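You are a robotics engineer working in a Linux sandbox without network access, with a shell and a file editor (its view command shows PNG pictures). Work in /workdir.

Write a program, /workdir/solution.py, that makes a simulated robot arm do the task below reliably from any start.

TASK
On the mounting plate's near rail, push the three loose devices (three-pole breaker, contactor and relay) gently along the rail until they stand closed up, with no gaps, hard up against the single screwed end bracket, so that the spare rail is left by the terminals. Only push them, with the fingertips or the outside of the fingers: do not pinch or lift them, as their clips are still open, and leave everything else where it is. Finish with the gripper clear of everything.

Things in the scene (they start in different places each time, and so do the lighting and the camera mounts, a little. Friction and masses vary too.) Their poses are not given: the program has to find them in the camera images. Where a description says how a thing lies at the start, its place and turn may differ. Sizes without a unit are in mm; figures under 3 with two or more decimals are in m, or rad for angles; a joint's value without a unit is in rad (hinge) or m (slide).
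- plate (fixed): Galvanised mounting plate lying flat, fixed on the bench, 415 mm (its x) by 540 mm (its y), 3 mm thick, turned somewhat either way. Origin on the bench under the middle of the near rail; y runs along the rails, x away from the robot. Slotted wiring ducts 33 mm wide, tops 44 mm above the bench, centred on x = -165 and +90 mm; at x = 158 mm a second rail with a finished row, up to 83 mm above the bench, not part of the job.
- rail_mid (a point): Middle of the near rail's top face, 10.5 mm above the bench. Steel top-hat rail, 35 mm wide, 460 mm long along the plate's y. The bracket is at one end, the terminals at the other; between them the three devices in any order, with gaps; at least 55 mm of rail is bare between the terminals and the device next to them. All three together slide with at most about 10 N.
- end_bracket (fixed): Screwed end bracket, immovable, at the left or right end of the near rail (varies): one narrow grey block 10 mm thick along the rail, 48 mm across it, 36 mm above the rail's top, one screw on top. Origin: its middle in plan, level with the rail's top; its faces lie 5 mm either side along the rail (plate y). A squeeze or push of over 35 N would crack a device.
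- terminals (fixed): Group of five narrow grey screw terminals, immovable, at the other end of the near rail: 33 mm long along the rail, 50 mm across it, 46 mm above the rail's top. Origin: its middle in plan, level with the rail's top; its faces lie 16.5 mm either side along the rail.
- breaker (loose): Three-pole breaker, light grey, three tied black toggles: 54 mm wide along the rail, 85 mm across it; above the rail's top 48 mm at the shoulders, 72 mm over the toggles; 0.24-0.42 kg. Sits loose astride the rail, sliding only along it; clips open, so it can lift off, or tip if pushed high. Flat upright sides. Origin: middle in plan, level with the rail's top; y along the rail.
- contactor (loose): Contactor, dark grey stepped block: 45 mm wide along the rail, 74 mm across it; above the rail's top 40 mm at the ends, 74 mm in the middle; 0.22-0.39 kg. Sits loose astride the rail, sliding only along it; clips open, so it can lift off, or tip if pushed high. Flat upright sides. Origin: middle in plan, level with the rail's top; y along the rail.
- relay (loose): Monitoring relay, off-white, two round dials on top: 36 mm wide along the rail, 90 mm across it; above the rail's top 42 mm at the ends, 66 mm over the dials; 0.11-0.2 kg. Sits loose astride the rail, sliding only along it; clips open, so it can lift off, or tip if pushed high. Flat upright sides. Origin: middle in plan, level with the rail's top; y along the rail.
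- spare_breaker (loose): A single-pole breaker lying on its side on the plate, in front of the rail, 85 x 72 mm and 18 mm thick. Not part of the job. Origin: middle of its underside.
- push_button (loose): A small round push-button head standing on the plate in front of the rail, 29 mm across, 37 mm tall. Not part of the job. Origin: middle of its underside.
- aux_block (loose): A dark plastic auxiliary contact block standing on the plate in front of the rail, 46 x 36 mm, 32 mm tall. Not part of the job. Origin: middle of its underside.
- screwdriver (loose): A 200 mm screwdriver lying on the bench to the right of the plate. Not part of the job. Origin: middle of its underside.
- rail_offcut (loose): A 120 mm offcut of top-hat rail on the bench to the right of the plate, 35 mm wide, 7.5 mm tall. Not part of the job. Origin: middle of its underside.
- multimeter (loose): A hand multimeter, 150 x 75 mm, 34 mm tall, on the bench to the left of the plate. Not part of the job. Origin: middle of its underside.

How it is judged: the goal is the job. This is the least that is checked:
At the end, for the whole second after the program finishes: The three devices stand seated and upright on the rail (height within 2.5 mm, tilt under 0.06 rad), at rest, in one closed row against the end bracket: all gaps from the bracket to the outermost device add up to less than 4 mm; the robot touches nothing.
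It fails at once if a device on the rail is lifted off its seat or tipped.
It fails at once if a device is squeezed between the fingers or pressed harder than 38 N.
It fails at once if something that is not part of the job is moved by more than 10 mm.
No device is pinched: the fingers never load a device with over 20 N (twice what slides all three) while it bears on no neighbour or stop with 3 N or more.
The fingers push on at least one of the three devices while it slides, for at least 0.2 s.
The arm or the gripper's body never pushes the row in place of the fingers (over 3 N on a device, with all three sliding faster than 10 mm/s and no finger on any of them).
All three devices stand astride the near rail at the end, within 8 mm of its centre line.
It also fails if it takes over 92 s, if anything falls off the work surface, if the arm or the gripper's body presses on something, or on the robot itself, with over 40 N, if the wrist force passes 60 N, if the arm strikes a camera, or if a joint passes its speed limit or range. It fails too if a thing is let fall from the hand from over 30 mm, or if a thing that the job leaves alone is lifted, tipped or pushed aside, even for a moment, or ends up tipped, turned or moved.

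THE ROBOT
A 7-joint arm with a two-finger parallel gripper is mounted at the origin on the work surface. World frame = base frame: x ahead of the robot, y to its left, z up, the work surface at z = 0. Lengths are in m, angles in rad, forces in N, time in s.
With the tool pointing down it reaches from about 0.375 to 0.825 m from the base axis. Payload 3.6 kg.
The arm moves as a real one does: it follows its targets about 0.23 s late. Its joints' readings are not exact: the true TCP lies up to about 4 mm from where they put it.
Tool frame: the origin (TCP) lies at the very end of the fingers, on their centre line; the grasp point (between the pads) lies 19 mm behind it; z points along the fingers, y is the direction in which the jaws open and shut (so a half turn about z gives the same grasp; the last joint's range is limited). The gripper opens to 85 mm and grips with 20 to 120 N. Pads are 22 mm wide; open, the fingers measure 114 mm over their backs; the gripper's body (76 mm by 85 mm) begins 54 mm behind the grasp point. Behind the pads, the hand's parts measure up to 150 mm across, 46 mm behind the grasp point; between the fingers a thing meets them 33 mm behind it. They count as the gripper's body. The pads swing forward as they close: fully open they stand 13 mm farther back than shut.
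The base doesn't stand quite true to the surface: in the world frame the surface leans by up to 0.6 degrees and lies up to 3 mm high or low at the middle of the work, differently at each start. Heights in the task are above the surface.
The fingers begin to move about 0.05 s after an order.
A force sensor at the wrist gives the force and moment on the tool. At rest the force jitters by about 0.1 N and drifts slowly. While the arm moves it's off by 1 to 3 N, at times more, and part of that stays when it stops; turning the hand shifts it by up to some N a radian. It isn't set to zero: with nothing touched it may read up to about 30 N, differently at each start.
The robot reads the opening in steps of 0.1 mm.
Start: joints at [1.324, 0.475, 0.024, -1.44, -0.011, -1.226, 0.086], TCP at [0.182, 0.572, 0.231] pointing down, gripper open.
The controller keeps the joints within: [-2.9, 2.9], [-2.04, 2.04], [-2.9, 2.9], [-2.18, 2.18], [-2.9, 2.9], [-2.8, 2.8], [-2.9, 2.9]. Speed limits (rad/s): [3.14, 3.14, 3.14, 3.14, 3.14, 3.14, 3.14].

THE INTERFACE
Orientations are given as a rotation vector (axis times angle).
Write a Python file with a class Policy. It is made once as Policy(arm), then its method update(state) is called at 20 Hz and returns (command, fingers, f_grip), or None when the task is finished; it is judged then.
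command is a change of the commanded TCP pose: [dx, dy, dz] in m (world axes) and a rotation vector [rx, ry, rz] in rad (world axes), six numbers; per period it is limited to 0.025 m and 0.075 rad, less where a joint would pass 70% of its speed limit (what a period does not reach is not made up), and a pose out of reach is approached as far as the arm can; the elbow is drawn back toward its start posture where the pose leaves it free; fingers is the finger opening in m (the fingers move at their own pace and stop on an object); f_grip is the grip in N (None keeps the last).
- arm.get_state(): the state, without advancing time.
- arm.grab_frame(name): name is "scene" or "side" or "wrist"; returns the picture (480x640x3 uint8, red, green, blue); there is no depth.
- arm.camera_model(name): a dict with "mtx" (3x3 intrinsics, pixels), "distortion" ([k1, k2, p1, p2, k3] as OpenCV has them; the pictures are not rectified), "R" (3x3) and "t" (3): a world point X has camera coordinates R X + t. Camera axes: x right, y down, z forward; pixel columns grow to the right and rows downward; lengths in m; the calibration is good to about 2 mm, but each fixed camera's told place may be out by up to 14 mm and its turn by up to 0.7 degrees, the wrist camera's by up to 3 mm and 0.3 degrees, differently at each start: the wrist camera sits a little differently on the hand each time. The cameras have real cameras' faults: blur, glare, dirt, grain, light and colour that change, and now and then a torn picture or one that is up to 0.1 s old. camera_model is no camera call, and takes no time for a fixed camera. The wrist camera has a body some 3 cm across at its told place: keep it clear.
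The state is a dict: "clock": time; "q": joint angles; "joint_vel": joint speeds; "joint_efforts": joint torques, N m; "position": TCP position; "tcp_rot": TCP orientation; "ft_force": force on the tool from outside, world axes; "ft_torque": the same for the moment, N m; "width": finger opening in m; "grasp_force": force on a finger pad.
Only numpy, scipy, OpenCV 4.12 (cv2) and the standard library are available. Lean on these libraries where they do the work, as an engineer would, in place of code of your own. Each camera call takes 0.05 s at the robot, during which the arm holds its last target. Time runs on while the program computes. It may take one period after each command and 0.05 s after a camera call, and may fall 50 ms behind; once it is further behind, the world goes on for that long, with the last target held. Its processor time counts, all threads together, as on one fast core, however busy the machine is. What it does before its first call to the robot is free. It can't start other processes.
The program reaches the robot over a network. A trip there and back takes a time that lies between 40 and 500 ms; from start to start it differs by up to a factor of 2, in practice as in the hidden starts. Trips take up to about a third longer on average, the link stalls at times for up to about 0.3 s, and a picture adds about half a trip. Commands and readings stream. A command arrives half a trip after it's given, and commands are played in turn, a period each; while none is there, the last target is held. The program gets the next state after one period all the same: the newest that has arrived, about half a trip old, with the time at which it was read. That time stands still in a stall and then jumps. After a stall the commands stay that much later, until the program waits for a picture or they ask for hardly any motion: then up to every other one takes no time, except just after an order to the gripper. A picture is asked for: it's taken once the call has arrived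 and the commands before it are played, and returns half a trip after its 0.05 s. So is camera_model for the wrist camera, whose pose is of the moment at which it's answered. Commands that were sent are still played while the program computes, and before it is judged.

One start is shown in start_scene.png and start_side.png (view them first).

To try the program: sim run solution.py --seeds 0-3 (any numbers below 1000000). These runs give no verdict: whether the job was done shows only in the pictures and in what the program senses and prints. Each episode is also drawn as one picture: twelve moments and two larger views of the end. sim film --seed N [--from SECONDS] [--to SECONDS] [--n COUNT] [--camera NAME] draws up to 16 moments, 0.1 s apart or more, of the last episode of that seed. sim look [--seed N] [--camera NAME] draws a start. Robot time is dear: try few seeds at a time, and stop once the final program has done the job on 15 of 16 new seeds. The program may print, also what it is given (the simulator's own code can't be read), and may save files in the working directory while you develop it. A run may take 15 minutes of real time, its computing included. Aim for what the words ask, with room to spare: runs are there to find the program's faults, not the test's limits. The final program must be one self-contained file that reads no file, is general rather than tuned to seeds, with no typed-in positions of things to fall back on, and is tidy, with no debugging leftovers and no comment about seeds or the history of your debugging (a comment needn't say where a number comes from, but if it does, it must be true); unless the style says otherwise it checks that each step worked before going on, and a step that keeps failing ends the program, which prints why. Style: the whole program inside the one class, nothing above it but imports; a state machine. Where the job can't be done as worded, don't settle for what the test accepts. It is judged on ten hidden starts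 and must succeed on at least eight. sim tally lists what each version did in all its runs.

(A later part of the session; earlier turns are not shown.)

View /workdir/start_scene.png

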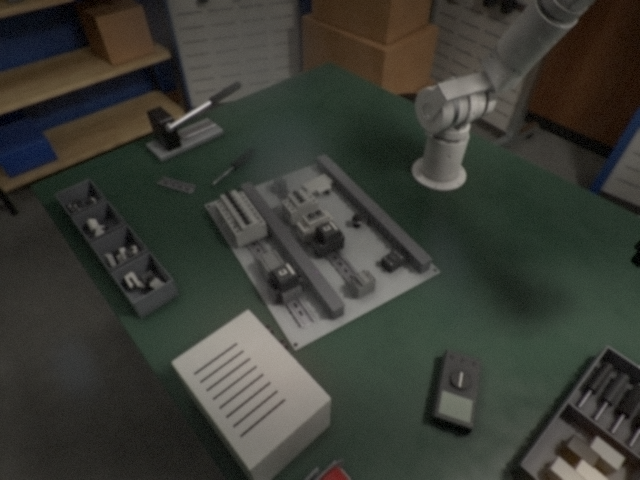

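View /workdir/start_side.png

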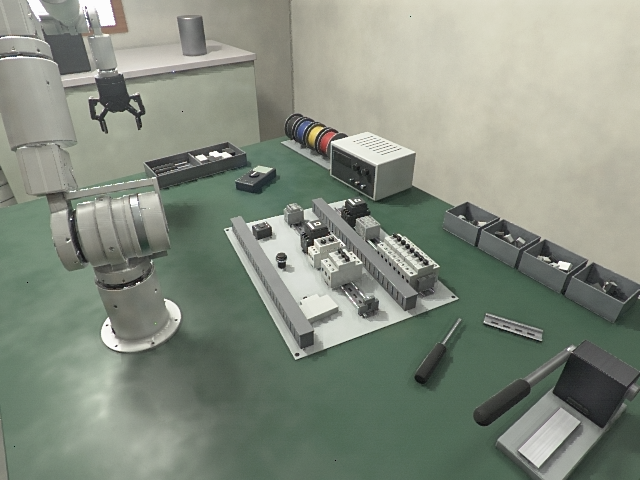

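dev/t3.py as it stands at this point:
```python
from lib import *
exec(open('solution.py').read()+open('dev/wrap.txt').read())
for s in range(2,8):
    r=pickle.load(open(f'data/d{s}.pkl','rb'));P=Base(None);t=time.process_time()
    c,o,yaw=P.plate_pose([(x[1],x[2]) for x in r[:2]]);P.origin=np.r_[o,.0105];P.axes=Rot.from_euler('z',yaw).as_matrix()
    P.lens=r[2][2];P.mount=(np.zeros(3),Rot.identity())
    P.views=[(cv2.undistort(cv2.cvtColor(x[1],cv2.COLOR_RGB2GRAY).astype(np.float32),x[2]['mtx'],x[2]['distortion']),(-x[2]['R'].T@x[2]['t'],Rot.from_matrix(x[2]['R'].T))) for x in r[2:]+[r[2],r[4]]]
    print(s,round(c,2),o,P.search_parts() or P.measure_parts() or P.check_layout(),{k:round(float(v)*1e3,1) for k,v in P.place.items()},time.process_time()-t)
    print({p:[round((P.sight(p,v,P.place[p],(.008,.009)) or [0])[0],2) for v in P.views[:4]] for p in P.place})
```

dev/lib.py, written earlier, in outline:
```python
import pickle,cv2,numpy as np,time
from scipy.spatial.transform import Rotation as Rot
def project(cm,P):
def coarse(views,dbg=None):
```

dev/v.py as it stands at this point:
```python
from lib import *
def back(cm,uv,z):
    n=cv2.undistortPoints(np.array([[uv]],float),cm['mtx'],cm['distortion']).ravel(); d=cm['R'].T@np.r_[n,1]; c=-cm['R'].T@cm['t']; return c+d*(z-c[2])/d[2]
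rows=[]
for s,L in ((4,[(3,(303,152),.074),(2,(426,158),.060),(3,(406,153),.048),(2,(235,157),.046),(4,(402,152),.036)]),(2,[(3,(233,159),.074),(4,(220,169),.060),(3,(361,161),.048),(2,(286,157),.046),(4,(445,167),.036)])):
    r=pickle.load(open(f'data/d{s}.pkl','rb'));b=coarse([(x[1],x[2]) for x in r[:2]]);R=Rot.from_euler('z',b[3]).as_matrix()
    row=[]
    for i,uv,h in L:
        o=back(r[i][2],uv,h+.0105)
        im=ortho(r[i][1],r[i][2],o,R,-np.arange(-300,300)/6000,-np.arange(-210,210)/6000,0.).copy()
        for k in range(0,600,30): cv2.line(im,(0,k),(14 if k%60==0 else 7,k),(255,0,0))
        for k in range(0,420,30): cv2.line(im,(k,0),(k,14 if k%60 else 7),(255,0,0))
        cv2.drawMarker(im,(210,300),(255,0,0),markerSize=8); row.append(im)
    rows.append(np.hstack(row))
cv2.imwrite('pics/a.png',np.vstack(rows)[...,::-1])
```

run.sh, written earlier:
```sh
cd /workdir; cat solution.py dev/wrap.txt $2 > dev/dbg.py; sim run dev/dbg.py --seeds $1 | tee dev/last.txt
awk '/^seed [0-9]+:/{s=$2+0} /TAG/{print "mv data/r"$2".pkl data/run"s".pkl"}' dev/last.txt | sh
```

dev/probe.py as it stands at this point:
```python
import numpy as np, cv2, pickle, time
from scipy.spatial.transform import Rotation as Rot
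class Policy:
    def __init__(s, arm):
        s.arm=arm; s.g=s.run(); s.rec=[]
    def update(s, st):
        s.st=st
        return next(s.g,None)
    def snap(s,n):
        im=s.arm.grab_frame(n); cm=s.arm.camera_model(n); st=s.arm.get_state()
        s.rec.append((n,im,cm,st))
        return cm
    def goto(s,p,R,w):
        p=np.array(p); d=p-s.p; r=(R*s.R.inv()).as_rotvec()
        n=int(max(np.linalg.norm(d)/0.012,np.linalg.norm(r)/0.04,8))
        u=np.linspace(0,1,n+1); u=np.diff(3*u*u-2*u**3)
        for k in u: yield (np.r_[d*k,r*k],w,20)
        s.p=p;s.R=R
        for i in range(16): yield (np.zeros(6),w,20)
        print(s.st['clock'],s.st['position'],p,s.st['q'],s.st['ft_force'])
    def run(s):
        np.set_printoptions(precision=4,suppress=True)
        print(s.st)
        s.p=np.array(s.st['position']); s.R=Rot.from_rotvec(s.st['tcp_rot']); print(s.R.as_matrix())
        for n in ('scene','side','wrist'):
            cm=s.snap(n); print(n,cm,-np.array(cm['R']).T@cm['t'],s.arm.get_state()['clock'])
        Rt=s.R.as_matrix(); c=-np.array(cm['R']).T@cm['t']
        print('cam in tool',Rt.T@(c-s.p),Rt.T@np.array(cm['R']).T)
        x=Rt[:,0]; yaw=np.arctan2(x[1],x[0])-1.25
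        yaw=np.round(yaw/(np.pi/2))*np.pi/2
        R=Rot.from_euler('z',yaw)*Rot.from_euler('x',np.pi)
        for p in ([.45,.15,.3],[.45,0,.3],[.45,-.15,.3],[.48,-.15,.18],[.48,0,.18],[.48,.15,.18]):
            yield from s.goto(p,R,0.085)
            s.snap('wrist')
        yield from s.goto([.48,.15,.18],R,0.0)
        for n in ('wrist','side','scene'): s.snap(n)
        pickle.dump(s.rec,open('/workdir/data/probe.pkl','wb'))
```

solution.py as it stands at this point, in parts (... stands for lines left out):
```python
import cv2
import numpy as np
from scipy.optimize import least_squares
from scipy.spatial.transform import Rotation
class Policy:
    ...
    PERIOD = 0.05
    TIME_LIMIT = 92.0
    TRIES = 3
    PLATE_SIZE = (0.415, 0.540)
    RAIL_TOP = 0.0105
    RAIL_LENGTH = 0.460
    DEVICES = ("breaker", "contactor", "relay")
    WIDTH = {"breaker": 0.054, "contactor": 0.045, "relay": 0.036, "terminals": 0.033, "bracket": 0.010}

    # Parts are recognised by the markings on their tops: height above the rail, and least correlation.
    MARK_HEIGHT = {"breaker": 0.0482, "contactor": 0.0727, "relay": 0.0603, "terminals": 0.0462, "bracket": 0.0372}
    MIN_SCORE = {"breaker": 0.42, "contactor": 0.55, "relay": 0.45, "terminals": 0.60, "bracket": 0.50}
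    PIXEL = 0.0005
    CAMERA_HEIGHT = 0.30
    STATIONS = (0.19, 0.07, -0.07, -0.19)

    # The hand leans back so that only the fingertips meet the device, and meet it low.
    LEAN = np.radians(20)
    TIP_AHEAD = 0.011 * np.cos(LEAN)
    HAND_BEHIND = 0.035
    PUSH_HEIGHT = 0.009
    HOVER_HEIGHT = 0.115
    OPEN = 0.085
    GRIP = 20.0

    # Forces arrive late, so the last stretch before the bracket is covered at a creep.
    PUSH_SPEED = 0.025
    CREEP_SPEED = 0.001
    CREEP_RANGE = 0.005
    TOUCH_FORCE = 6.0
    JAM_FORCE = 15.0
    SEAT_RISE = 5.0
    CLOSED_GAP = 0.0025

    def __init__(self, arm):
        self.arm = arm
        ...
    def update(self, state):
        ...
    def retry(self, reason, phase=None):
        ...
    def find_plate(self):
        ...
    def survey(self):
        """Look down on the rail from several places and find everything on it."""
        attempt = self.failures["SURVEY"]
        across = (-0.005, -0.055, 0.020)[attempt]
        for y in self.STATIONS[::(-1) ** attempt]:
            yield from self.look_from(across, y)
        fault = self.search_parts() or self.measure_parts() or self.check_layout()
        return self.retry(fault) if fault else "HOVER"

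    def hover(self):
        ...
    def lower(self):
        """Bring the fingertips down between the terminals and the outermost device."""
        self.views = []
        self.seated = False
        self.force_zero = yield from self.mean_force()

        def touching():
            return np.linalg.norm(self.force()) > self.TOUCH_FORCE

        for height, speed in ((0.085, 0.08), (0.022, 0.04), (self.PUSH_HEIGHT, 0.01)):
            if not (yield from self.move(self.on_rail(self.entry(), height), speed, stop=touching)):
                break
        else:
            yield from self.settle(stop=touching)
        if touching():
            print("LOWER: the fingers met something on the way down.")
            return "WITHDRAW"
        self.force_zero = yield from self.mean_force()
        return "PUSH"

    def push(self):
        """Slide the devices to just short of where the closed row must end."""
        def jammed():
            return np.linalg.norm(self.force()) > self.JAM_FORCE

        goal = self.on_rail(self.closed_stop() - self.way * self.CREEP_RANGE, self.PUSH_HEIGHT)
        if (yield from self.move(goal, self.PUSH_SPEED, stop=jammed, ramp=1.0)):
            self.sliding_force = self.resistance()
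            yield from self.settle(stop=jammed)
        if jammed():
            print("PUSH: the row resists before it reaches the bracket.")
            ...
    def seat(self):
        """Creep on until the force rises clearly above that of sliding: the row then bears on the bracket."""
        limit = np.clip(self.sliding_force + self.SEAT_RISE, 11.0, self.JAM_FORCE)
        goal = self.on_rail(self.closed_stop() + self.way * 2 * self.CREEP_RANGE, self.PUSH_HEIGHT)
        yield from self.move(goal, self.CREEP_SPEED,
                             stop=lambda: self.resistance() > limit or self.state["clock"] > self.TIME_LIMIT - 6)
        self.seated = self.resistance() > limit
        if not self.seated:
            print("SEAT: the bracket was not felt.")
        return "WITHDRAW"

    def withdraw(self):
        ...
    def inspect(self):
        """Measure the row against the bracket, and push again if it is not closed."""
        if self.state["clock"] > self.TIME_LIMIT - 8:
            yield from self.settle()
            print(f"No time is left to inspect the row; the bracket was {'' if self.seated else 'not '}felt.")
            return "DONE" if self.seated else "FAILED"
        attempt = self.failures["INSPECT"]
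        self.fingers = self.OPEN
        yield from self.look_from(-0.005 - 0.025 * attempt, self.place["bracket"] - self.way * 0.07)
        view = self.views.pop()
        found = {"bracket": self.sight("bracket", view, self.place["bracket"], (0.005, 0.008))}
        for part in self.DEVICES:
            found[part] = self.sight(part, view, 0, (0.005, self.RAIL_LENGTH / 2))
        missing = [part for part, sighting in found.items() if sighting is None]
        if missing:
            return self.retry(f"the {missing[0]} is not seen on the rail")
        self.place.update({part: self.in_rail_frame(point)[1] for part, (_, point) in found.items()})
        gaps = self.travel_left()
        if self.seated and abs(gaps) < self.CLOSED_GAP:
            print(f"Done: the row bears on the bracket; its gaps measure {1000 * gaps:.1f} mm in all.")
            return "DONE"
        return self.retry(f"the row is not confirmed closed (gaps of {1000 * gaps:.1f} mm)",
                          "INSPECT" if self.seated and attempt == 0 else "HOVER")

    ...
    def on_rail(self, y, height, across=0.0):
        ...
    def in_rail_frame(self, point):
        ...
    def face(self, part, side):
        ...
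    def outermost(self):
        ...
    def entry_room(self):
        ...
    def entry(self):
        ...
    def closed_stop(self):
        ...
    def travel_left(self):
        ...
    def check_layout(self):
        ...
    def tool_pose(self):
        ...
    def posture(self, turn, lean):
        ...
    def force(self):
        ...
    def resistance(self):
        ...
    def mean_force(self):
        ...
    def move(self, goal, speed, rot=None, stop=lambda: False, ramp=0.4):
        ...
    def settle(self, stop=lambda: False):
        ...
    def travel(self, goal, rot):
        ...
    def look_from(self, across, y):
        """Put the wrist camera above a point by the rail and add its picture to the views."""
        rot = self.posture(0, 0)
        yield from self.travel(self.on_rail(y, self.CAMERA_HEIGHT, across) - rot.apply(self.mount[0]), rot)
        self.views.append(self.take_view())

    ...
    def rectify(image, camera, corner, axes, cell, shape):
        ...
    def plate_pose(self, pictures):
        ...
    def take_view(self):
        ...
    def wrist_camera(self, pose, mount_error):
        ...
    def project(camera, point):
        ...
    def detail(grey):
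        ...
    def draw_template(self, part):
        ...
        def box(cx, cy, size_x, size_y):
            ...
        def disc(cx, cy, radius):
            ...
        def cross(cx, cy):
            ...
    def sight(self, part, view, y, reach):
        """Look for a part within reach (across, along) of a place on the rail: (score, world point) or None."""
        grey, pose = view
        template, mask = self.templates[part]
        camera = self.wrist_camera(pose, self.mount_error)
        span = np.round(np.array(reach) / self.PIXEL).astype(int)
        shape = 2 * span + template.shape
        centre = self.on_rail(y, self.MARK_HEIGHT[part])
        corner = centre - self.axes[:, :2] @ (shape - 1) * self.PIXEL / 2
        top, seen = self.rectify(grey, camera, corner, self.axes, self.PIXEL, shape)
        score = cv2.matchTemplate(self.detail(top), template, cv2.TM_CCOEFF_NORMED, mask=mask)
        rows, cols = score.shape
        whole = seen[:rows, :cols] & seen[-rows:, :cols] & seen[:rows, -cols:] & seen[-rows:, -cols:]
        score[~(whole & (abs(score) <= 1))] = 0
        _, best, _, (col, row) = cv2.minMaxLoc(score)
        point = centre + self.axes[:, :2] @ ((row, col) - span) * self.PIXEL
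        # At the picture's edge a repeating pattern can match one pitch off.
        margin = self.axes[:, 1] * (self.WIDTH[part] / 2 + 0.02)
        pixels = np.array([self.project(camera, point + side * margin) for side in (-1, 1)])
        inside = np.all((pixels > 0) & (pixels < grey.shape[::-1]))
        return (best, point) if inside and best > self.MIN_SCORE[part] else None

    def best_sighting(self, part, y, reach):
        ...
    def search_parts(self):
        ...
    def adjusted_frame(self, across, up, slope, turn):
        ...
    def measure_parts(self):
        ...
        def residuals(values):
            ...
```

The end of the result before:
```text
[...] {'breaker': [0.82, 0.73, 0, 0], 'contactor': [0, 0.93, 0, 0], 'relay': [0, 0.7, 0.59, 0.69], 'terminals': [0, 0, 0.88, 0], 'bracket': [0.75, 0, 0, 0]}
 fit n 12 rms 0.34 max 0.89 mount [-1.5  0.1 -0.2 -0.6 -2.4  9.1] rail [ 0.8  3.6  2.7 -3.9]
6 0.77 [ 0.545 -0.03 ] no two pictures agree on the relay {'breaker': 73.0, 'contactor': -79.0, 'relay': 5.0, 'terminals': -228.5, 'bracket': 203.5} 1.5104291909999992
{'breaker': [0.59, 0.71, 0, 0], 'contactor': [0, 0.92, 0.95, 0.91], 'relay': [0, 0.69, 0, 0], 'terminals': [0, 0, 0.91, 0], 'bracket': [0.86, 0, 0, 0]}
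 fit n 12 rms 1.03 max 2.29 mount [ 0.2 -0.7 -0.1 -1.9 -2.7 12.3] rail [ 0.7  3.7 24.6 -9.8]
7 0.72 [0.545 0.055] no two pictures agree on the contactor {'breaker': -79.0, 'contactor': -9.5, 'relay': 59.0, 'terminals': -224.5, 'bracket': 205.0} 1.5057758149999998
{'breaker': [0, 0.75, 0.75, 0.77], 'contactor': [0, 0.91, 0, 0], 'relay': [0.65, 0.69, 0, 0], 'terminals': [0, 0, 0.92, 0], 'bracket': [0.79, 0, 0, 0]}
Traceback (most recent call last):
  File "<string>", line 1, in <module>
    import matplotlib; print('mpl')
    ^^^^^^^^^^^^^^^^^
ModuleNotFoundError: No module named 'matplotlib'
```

```bash
cd /workdir; python3 - <<'E'
s=open('solution.py').read()
s=s.replace("(self.WIDTH[part] / 2 + 0.02)","(self.WIDTH[part] / 2 + self.MARK_PITCH.get(part, 0))")
s=s.replace("    PIXEL = 0.0005\n",'    MARK_PITCH = {"breaker": 0.018, "terminals": 0.0066}\n    PIXEL = 0.0005\n')
s=s.replace("(0.19, 0.07, -0.07, -0.19)","(0.20, 0.11, 0.0, -0.11, -0.20)")
open('solution.py','w').write(s)
E
python3 dev/t3.py | grep -c None; bash dev/run.sh 4 dev/touch.txt
cat > dev/plot.py <<'E'
import sys,pickle,cv2,numpy as np
def panel(x,ys,yr,title,w=800,h=260):
    im=np.full((h,w,3),255,np.uint8);x0,x1=x.min(),x.max()
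    X=lambda v:(30+(v-x0)/(x1-x0)*(w-40));Y=lambda v:(h-15-(v-yr[0])/(yr[1]-yr[0])*(h-25))
    for v in range(yr[0],yr[1]+1,5): cv2.line(im,(30,int(Y(v))),(w,int(Y(v))),(220,)*3);cv2.putText(im,str(v),(2,int(Y(v))+4),0,.4,0)
    for v in range(int(x0)+1,int(x1)+1,2): cv2.putText(im,str(v),(int(X(v))-6,h-3),0,.35,0)
    for y,c in zip(ys,[(0,0,255),(0,160,0),(255,0,0),(0,0,0),(0,160,220)]): cv2.polylines(im,[np.c_[X(x),Y(y)].astype(np.int32)],False,c,1,cv2.LINE_AA)
    cv2.putText(im,title,(40,20),0,.45,0);return im
P=[]
for s in sys.argv[1:]:
    L=pickle.load(open(f'/workdir/data/run{s}.pkl','rb'))['log'];L=L[L[:,1]<7]
    P.append(panel(L[:,0],[L[:,8],L[:,7],L[:,9],L[:,3],L[:,4]],(-10,30),f'seed {s}: red resist, green fx, blue fz, black y-stop, ochre z'))
if len(P)%2: P.append(P[0]*0)
cv2.imwrite('/workdir/pics/a.png',np.vstack([np.hstack(P[i:i+2]) for i in range(0,len(P),2)]))
E
python3 dev/plot.py 4
```

View /workdir/pics/a.png

```text
6
seed 4: ran (77.07 s, 1.07 s of it while the program computed)
  peaks (forces smoothed over 0.04 s; joint_speed as a share of its limit): {'wrist_N': 18.3, 'joint_speed': 0.54}
  printed:
     fit n 13 rms 0.39 max 0.59 mount [ 0.   0.1 -0.   0.8 -1.7 11.8] rail [ 1.6 -0.2 -0.3  1.9]
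     fit n 15 rms 0.28 max 0.60 mount [-0.7  0.4 -0.2 -0.4 -2.2 11.3] rail [-1.   0.5 -0.2  0.1]
     way -1.0 {'breaker': -51.3, 'contactor': 14.5, 'relay': 102.6, 'terminals': 218.2, 'bracket': -210.5} room 36 travel 191 origin [ 0.5638 -0.0048  0.0107] yaw -9.8 slope -0.5
      TOUCH at -3.944487951831265 [-0.23997639 -0.09512049  3.28959929]
    INSPECT: the bracket is not seen on the rail; trying again.
    INSPECT: the bracket is not seen on the rail; trying again.
    Giving up in INSPECT: the bracket is not seen on the rail.
      FIND_PLATE 0.0 SURVEY 2.1 HOVER 18.7 LOWER 24.3 PUSH 42.8 SEAT 52.7 WITHDRAW 63.7 INSPECT 65.2 FAILED 74.7
      peak 12.4 N at 1.89 mm; sliding 1.7; push max fx/fy/fz [1.  2.6 3.1] lower max 9.3 qmax [0.57 0.86 0.2  1.96 0.29 1.21 2.34]
      TAG 16912
seed 4 drawn, picture: /workdir/pics/film_8_4.png
1 run
```

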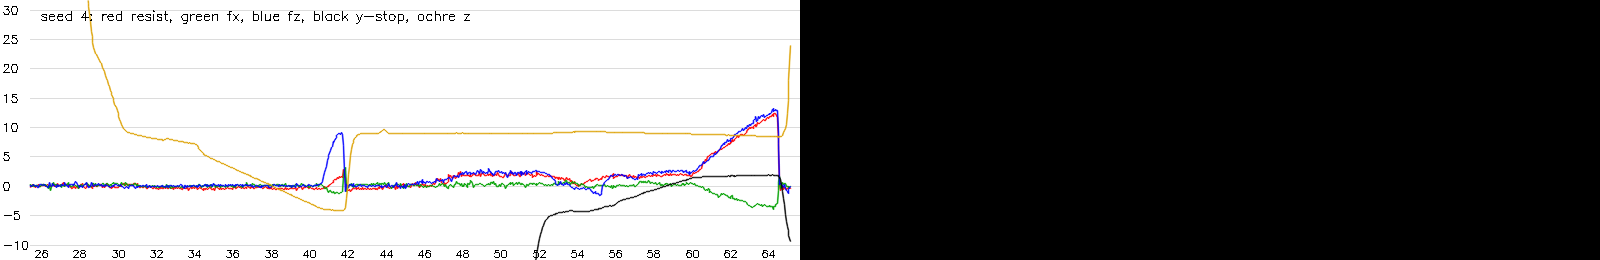

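```bash
cd /workdir; cat > dev/v.py <<'E'
from lib import *
d=pickle.load(open('data/run4.pkl','rb'));L=d['log']
def m(a,b): return L[(L[:,0]>a)&(L[:,0]<b)].mean(0)
for a,b in ((m(38,40),m(41.3,41.7)),(m(43.5,44.5),m(49,52)),(m(43.5,44.5),m(63.5,64.3)),(m(58,59.5),m(63.5,64.3))):
    e=b-a;R=Rot.from_euler('z',-9.8,degrees=True).as_matrix();F=e[7:10];T=R.T@e[10:13]
    print(F,T,np.cross(F,T)/(F@F)*1e3,'pos',e[2:7])
cv2.imwrite('pics/a.png',np.hstack([x[1] for x in d['rec'][-4:-1]])[...,::-1])
E
python3 dev/v.py; sim film --seed 4 --from 43 --to 64 --n 4 --camera side;  sim film --seed 4 --from 43 --to 64 --n 4 --camera wrist
```

View /workdir/pics/a.png

```text
[-1.2385  1.6663  8.4302] [-0.1837  0.238  -0.0716] [-28.1951 -21.7226   0.1515] pos [ 0.0698  0.0411 -2.7613  0.     11.208 ]
[0.0615 2.1475 2.3112] [ 0.2003 -0.0064  0.0037] [  2.2719  46.4614 -43.2307] pos [ -0.1708 157.7953  -0.1563 159.9805   0.    ]
[-3.6176 11.597  12.147 ] [ 1.1904  0.6029 -0.2409] [-34.2792  46.0425 -54.1668] pos [ -0.0449 205.2788  -0.6719 184.677    0.8575]
[-3.659   9.4949  9.6765] [ 0.99    0.604  -0.2422] [-41.3026  44.0918 -58.8824] pos [ 0.1643  1.7736 -0.4744 -3.5788  0.8575]
picture: /workdir/pics/part_0_4.png
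picture: /workdir/pics/part_1_4.png
```

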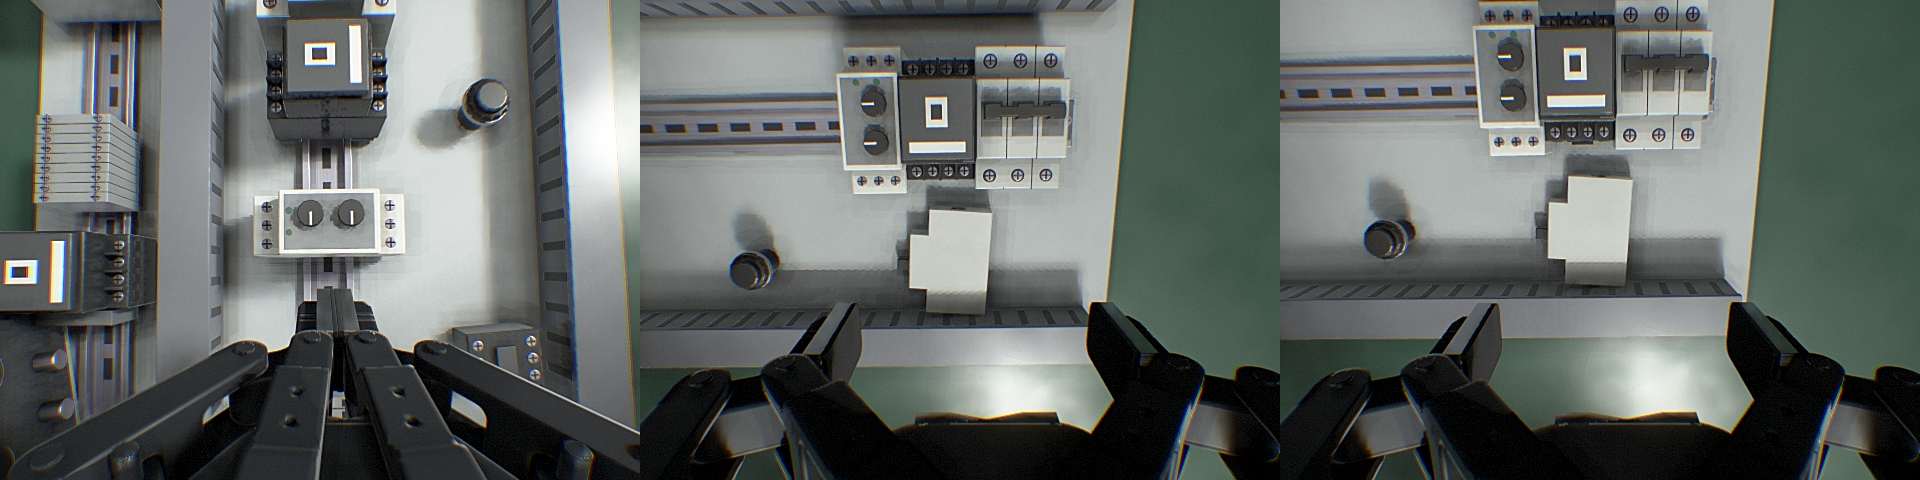

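```bash
cd /workdir; python3 - <<'E'
s=open('solution.py').read()
def rep(a,b):
    global s
    assert s.count(a)==1,a
    s=s.replace(a,b)
rep("""    PUSH_HEIGHT = 0.009
    HOVER_HEIGHT = 0.115
    OPEN = 0.085
    GRIP = 20.0
""","""    OPEN = 0.085
    GRIP = 20.0

    # TCP heights above the rail. The push runs slightly downhill, so the pads' friction holds the device on its seat.
    HOVER_HEIGHT = 0.115
    START_HEIGHT = 0.010
    END_HEIGHT = 0.008
""")
rep("(self.PUSH_HEIGHT, 0.01)","(self.START_HEIGHT, 0.01)")
s=s.replace("self.PUSH_HEIGHT","self.END_HEIGHT")
rep("CREEP_SPEED = 0.001\n","CREEP_SPEED = 0.0015\n")
rep("self.way * 2 * self.CREEP_RANGE","self.way * self.OVERTRAVEL")
rep("    TOUCH_FORCE =","    OVERTRAVEL = 0.013\n    TOUCH_FORCE =")
rep("""        yield from self.look_from(-0.005 - 0.025 * attempt, self.place["bracket"] - self.way * 0.07)
        view = self.views.pop()
        found = {"bracket": self.sight("bracket", view, self.place["bracket"], (0.005, 0.008))}
        for part in self.DEVICES:
            found[part] = self.sight(part, view, 0, (0.005, self.RAIL_LENGTH / 2))
""","""        across = self.VIEW_OFFSETS[attempt]
        view = yield from self.look_from(across, self.place["bracket"] - self.way * 0.08)
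        found = {part: self.sight(part, view, 0, (0.005, self.RAIL_LENGTH / 2)) for part in self.DEVICES}
        view = yield from self.look_from(across, self.place["bracket"] + self.way * 0.015)
        found["bracket"] = self.sight("bracket", view, self.place["bracket"], (0.005, 0.008))
""")
rep("""        across = (-0.005, -0.055, 0.020)[attempt]
        for y in self.STATIONS[::(-1) ** attempt]:
            yield from self.look_from(across, y)
""","""        for y in self.STATIONS[::(-1) ** attempt]:
            self.views.append((yield from self.look_from(self.VIEW_OFFSETS[attempt], y)))
""")
rep("-0.11, -0.20)\n","-0.11, -0.20)\n    VIEW_OFFSETS = (0.0, 0.05, -0.025)\n")
rep("and add its picture to the views.","and return the view from there.")
rep("""rot.apply(self.mount[0]), rot)
        self.views.append(self.take_view())""","""rot.apply(self.mount[0]), rot)
        return self.take_view()""")
open('solution.py','w').write(s)
E
bash dev/run.sh 5-8; python3 dev/plot.py 5 6 7 8
```

View /workdir/pics/a.png

```text
seed 5: ran (71.91 s, 1.18 s of it while the program computed)
  peaks (forces smoothed over 0.04 s; joint_speed as a share of its limit): {'wrist_N': 15.15, 'joint_speed': 0.47}
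  printed:
     fit n 13 rms 0.86 max 1.70 mount [-0.  -0.  -0.   0.4 -3.2  5.5] rail [-0.2 -2.6  4.2 -4.7]
     fit n 15 rms 0.72 max 1.61 mount [-2.4 -0.8 -0.5 -1.2 -4.3  4. ] rail [-2.7  0.5  1.9  0.6]
     way 1.0 {'breaker': 82.6, 'contactor': -5.7, 'relay': -74.7, 'terminals': -215.5, 'bracket': 213.5} room 61 travel 166 origin [ 0.5137 -0.0543  0.0083] yaw -6.1 slope 6.0
    INSPECT: the bracket is not seen on the rail; trying again.
    INSPECT: the bracket is not seen on the rail; trying again.
    Giving up in INSPECT: the bracket is not seen on the rail.
      FIND_PLATE 0.0 SURVEY 2.0 HOVER 20.2 LOWER 25.2 PUSH 31.8 SEAT 40.8 WITHDRAW 48.6 INSPECT 50.1 FAILED 69.6
      peak 13.1 N at 2.20 mm; sliding 2.4; push max fx/fy/fz [0.7 3.1 3.3] lower max 0.9 qmax [0.61 0.67 0.3  1.95 0.43 1.07 2.11]
      TAG 3412
seed 6: ran (57.69 s, 1.16 s of it while the program computed)
  peaks (forces smoothed over 0.04 s; joint_speed as a share of its limit): {'wrist_N': 16.96, 'joint_speed': 0.46}
  printed:
     fit n 13 rms 0.46 max 1.06 mount [-0.   0.  -0.  -0.1 -1.9  8.8] rail [-0.4  4.3  3.   1.5]
     fit n 15 rms 0.62 max 0.98 mount [ 0.6 -0.5 -0.1 -0.  -2.   8.5] rail [ 0.7  0.2 -0.1 -0.2]
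     way 1.0 {'breaker': 73.0, 'contactor': -78.3, 'relay': 6.1, 'terminals': -225.7, 'bracket': 203.0} room 63 travel 164 origin [ 0.5262 -0.0293  0.015 ] yaw -3.0 slope 2.9
    Done: the row bears on the bracket; its gaps measure 0.0 mm in all.
      FIND_PLATE 0.0 SURVEY 1.6 HOVER 18.2 LOWER 23.1 PUSH 29.3 SEAT 38.2 WITHDRAW 46.7 INSPECT 48.2 DONE 55.6
      peak 12.6 N at 3.15 mm; sliding 2.4; push max fx/fy/fz [0.7 2.7 3.6] lower max 1.1 qmax [0.57 0.68 0.29 1.86 0.41 1.09 2.1 ]
      TAG 7680
seed 7: ran (59.66 s, 1.12 s of it while the program computed)
  peaks (forces smoothed over 0.04 s; joint_speed as a share of its limit): {'wrist_N': 14.32, 'joint_speed': 0.45}
  printed:
     fit n 13 rms 0.59 max 1.08 mount [-0.   0.  -0.  -2.3 -1.2  9.3] rail [ 0.2  2.4  3.1 -6.5]
     fit n 15 rms 0.51 max 0.95 mount [ 0.2 -0.1  0.  -1.2 -1.4 10.5] rail [ 0.5 -0.1 -1.4 -0.2]
     way 1.0 {'breaker': -81.1, 'contactor': -12.0, 'relay': 56.3, 'terminals': -224.0, 'bracket': 204.9} room 54 travel 173 origin [0.5433 0.0552 0.0129] yaw -6.4 slope 1.7
    Done: the row bears on the bracket; its gaps measure -0.1 mm in all.
      FIND_PLATE 0.0 SURVEY 2.0 HOVER 20.2 LOWER 25.0 PUSH 31.7 SEAT 40.9 WITHDRAW 48.5 INSPECT 50.0 DONE 57.3
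      peak 13.7 N at 2.43 mm; sliding 1.9; push max fx/fy/fz [1.2 2.6 2.6] lower max 1.2 qmax [0.66 0.64 0.3  1.82 0.42 1.06 1.97]
      TAG 4047
seed 8: ran (57.23 s, 1.12 s of it while the program computed)
  peaks (forces smoothed over 0.04 s; joint_speed as a share of its limit): {'wrist_N': 16.92, 'joint_speed': 0.64}
  printed:
     fit n 14 rms 0.50 max 0.92 mount [-0.   0.  -0.   0.4 -3.9  5.8] rail [ 0.4  1.  -2.1 -2.5]
     fit n 16 rms 0.36 max 0.84 mount [ 0.8  1.  -0.   0.4 -4.2  5.7] rail [ 0.8  0.   0.5 -0. ]
     way -1.0 {'breaker': 75.3, 'contactor': -66.8, 'relay': 7.7, 'terminals': 233.0, 'bracket': -195.6} room 69 travel 158 origin [0.426  0.0646 0.0115] yaw 6.4 slope -1.6
    Done: the row bears on the bracket; its gaps measure -0.9 mm in all.
      FIND_PLATE 0.0 SURVEY 2.1 HOVER 17.2 LOWER 22.6 PUSH 29.4 SEAT 39.3 WITHDRAW 46.7 INSPECT 48.1 DONE 54.8
      peak 14.0 N at 2.56 mm; sliding 2.4; push max fx/fy/fz [1.2 2.8 3.3] lower max 0.9 qmax [1.05 0.68 0.44 2.14 0.26 0.98 2.32]
      TAG 253
seed 5 drawn, picture: /workdir/pics/film_12_5.png
seed 6 drawn, picture: /workdir/pics/film_12_6.png
seed 7 drawn, picture: /workdir/pics/film_12_7.png
seed 8 drawn, picture: /workdir/pics/film_12_8.png
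4 run
```

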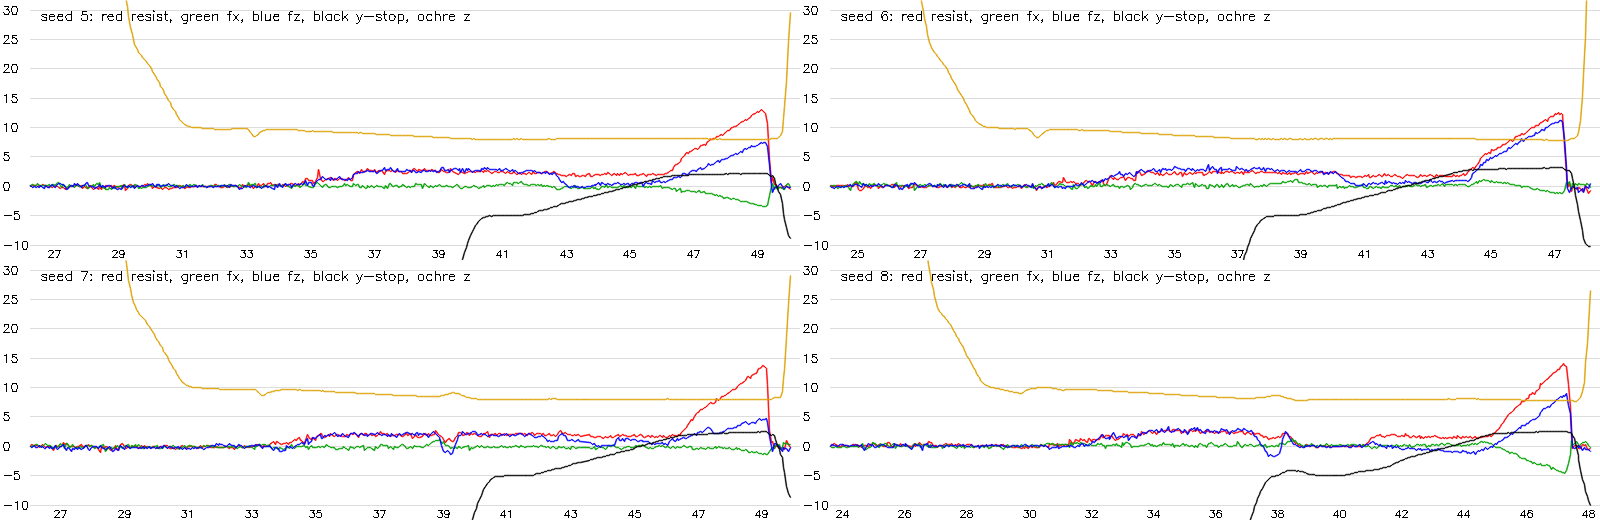

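```bash
cd /workdir; cat > dev/v.py <<'E'
from lib import *
d=pickle.load(open('data/run5.pkl','rb'))
cv2.imwrite('pics/a.png',np.hstack([cv2.resize(x[1][20:300,220:430],None,fx=3,fy=3,interpolation=cv2.INTER_CUBIC) for x in d['rec'][-5::2]])[...,::-1]*1.6)
d=pickle.load(open('data/run8.pkl','rb'));L=d['log']
for x in d['rec']: print(x[4],x[3]['position'],x[3]['q'])
print(L[::25][:,[0,1,2,3,4,13,14,15,16,17,18,19]].round(2))
# wrist-distance model
from scipy.optimize import least_squares
S=[x[3] for s in range(4,9) for x in pickle.load(open(f'data/run{s}.pkl','rb'))['rec']]+[x[3] for x in pickle.load(open('data/probe.pkl','rb'))]
P=np.array([s['position'] for s in S]);Z=Rot.from_rotvec([s['tcp_rot'] for s in S]).apply([0,0,1]);q=np.array([s['q'][3] for s in S])
f=least_squares(lambda v:np.linalg.norm(P-Z*v[0]-[0,0,v[1]],axis=1)-np.sqrt(v[2]+v[3]*np.cos(q+v[4])),[.3,.3,.3,.3,0]);print(f.x,f.fun.std())
v=f.x;print([(a,np.sqrt(v[2]+v[3]*np.cos(-a+v[4]))) for a in (2.05,2.1,2.14,2.18)])
E
python3 dev/v.py
cat solution.py > dev/where.py; cat >> dev/where.py <<'E'
    def survey(s):
        print(s.origin.round(3),'yaw %.0f'%np.degrees(np.arcsin(s.axes[1,0])),'dist %.3f'%(s.origin@s.axes[:,0]),'contrast %.2f'%s.c)
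        return 'DONE'
        yield
    _pp=plate_pose
    def plate_pose(s,p):
        r=s._pp(p); s.c=r[0]; return r
E
sim run dev/where.py --seeds 10-33 | grep -E "dist|^seed.*ran" | paste - - | awk '{$3=$4=$5="";print}' | sed 's/0\.[0-9]* s of it.*computed)//'
```

View /workdir/pics/a.png

```text
FIND_PLATE [0.1769 0.5718 0.2275] [ 1.3275  0.4792  0.0264 -1.4438 -0.0082 -1.2256  0.0855]
FIND_PLATE [0.1769 0.5718 0.2275] [ 1.3275  0.4792  0.0264 -1.4438 -0.0082 -1.2256  0.0855]
SURVEY [0.3441 0.2516 0.1711] [ 1.014   0.2861 -0.3251 -1.9369  0.1041 -0.9318  0.5408]
SURVEY [0.3489 0.1618 0.1673] [ 0.8523  0.2169 -0.3399 -2.0371  0.091  -0.9016  0.3583]
SURVEY [0.3603 0.0526 0.1674] [ 0.6522  0.1958 -0.4243 -2.0717  0.1032 -0.8934  0.0663]
SURVEY [ 0.3717 -0.0568  0.1672] [ 0.3946  0.2388 -0.4849 -2.0327  0.1409 -0.9017 -0.2707]
SURVEY [ 0.3812 -0.1465  0.1675] [ 0.0966  0.2856 -0.4191 -1.964   0.1445 -0.9209 -0.4992]
HOVER [0.4109 0.1924 0.1262] [ 1.0925  0.5777 -0.5013 -1.8209 -0.0419 -0.9819  2.1237]
INSPECT [ 0.3689 -0.0632  0.1688] [ 0.1005  0.1559 -0.1635 -2.09    0.0323 -0.8977 -0.1919]
INSPECT [ 0.3804 -0.1568  0.1683] [-0.1025  0.2368 -0.2075 -1.9942  0.0613 -0.9166 -0.4539]
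[[  23.62    3.     -0.78 -173.82  114.84    1.05    0.55   -0.44   -1.84   -0.09   -0.98    2.17]
 [  24.91    3.     -0.2  -173.21   93.36    1.01    0.57   -0.38   -1.87   -0.12   -0.93    2.2 ]
 [  26.06    3.     -0.04 -172.86   56.26    0.96    0.61   -0.32   -1.9    -0.15   -0.85    2.25]
 [  27.39    3.     -0.06 -172.87   21.44    0.94    0.66   -0.28   -1.93   -0.17   -0.77    2.29]
 [  28.65    3.     -0.07 -172.86   10.4     0.92    0.68   -0.27   -1.94   -0.18   -0.75    2.3 ]
 [  29.9     4.     -0.24 -172.69    9.33    0.92    0.67   -0.26   -1.94   -0.19   -0.75    2.31]
 [  31.14    4.     -0.34 -162.17    9.56    0.9     0.67   -0.25   -1.96   -0.2    -0.73    2.31]
 [  32.4     4.      0.07 -130.43    9.55    0.86    0.65   -0.27   -2.     -0.22   -0.69    2.27]
 [  33.65    4.     -0.02  -99.28    9.09    0.81    0.64   -0.29   -2.03   -0.24   -0.65    2.23]
 [  34.88    4.     -0.06  -68.5     8.74    0.77    0.64   -0.3    -2.06   -0.25   -0.61    2.18]
 [  36.14    4.     -0.06  -37.2     8.36    0.72    0.64   -0.32   -2.09   -0.26   -0.58    2.13]
 [  37.39    4.     -0.02   -8.92    8.22    0.67    0.64   -0.34   -2.1    -0.26   -0.54    2.08]
 [  38.65    4.     -0.96   -4.23    7.81    0.67    0.64   -0.35   -2.1    -0.26   -0.54    2.06]
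 [  39.8     5.     -0.1    -5.      7.96    0.67    0.64   -0.35   -2.1    -0.25   -0.54    2.06]
 [  41.16    5.     -0.01   -4.04    7.94    0.68    0.64   -0.36   -2.1    -0.25   -0.54    2.05]
 [  42.41    5.      0.09   -1.75    8.      0.67    0.64   -0.36   -2.1    -0.24   -0.53    2.04]
 [  43.65    5.      0.21    0.06    8.04    0.67    0.64   -0.37   -2.1    -0.24   -0.53    2.04]
 [  44.91    5.     -0.05    2.02    8.      0.67    0.64   -0.37   -2.1    -0.24   -0.53    2.03]
 [  46.15    5.      0.1     2.4     7.85    0.67    0.64   -0.37   -2.1    -0.24   -0.53    2.03]
 [  47.41    6.      0.13    2.41    7.77    0.67    0.64   -0.37   -2.1    -0.24   -0.53    2.03]
 [  48.63    7.     -0.25  -11.25   96.58    0.72    0.47   -0.39   -2.03   -0.24   -0.77    2.  ]
 [  49.88    7.    -36.86   36.7   138.91    0.42    0.21   -0.25   -2.14   -0.17   -0.74    0.91]
 [  51.15    7.    -71.26   76.    157.06    0.1     0.16   -0.16   -2.09    0.03   -0.9    -0.19]
 [  53.23    7.    -68.58   86.29  156.78    0.08    0.17   -0.17   -2.08    0.04   -0.9    -0.23]
 [  54.48    7.    -70.33  169.91  156.45   -0.1     0.24   -0.21   -1.99    0.06   -0.92   -0.46]]
[ 0.3812  0.2522  0.4716  0.4372 -0.0935] 0.005609725964936296
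[(2.05, np.float64(0.48441435443146785)), (2.1, np.float64(0.4653920285035827)), (2.14, np.float64(0.45010272767216053)), (2.18, np.float64(0.4347706187188554))]
seed 10:     [ 0.575 -0.02 0.01 ] yaw -8 dist 0.572 contrast 0.83
seed 11:     [0.57 0.015 0.01 ] yaw -4 dist 0.568 contrast 0.74
seed 12:     [0.515 0.105 0.01 ] yaw -8 dist 0.495 contrast 0.78
seed 13:     [0.485 0.07 0.01 ] yaw 0 dist 0.485 contrast 0.80
seed 14:     [0.485 0.06 0.01 ] yaw -6 dist 0.476 contrast 0.74
seed 15:     [0.55 0.04 0.01] yaw -11 dist 0.532 contrast 0.70
seed 16:     [0.51 0.04 0.01] yaw -4 dist 0.506 contrast 0.63
seed 17:     [ 0.565 -0.04 0.01 ] yaw -2 dist 0.566 contrast 0.72
seed 18:     [0.535 0.04 0.01 ] yaw -9 dist 0.522 contrast 0.71
seed 19:     [0.54 0.055 0.01 ] yaw -9 dist 0.525 contrast 0.71
seed 20:     [0.475 0.105 0.01 ] yaw 10 dist 0.486 contrast 0.83
seed 21:     [ 0.55 -0.005 0.01 ] yaw -10 dist 0.543 contrast 0.67
seed 22:     [0.51 0. 0.01] yaw 3 dist 0.509 contrast 0.73
seed 23:     [0.54 0.015 0.01 ] yaw -8 dist 0.533 contrast 0.76
seed 24:     [ 0.465 -0.07 0.01 ] yaw 0 dist 0.465 contrast 0.73
seed 25:     [0.44 0.055 0.01 ] yaw -4 dist 0.435 contrast 0.84
seed 26:     [0.54 0.06 0.01] yaw 6 dist 0.543 contrast 0.71
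seed 27:     [0.54 0.055 0.01 ] yaw -9 dist 0.525 contrast 0.68
seed 28:     [0.565 0.055 0.01 ] yaw -11 dist 0.544 contrast 0.69
seed 29:     [ 0.485 -0.005 0.01 ] yaw -4 dist 0.484 contrast 0.56
seed 30:     [0.435 0.025 0.01 ] yaw 3 dist 0.436 contrast 0.83
seed 31:     [ 0.49 -0.075 0.01 ] yaw 0 dist 0.490 contrast 0.80
seed 32:     [0.465 0.09 0.01 ] yaw -4 dist 0.458 contrast 0.66
seed 33:     [0.505 0.085 0.01 ] yaw -6 dist 0.493 contrast 0.74
[ WARN:0@0.319] global loadsave.cpp:1063 imwrite_ Unsupported depth image for selected encoder is fallbacked to CV_8U.
```

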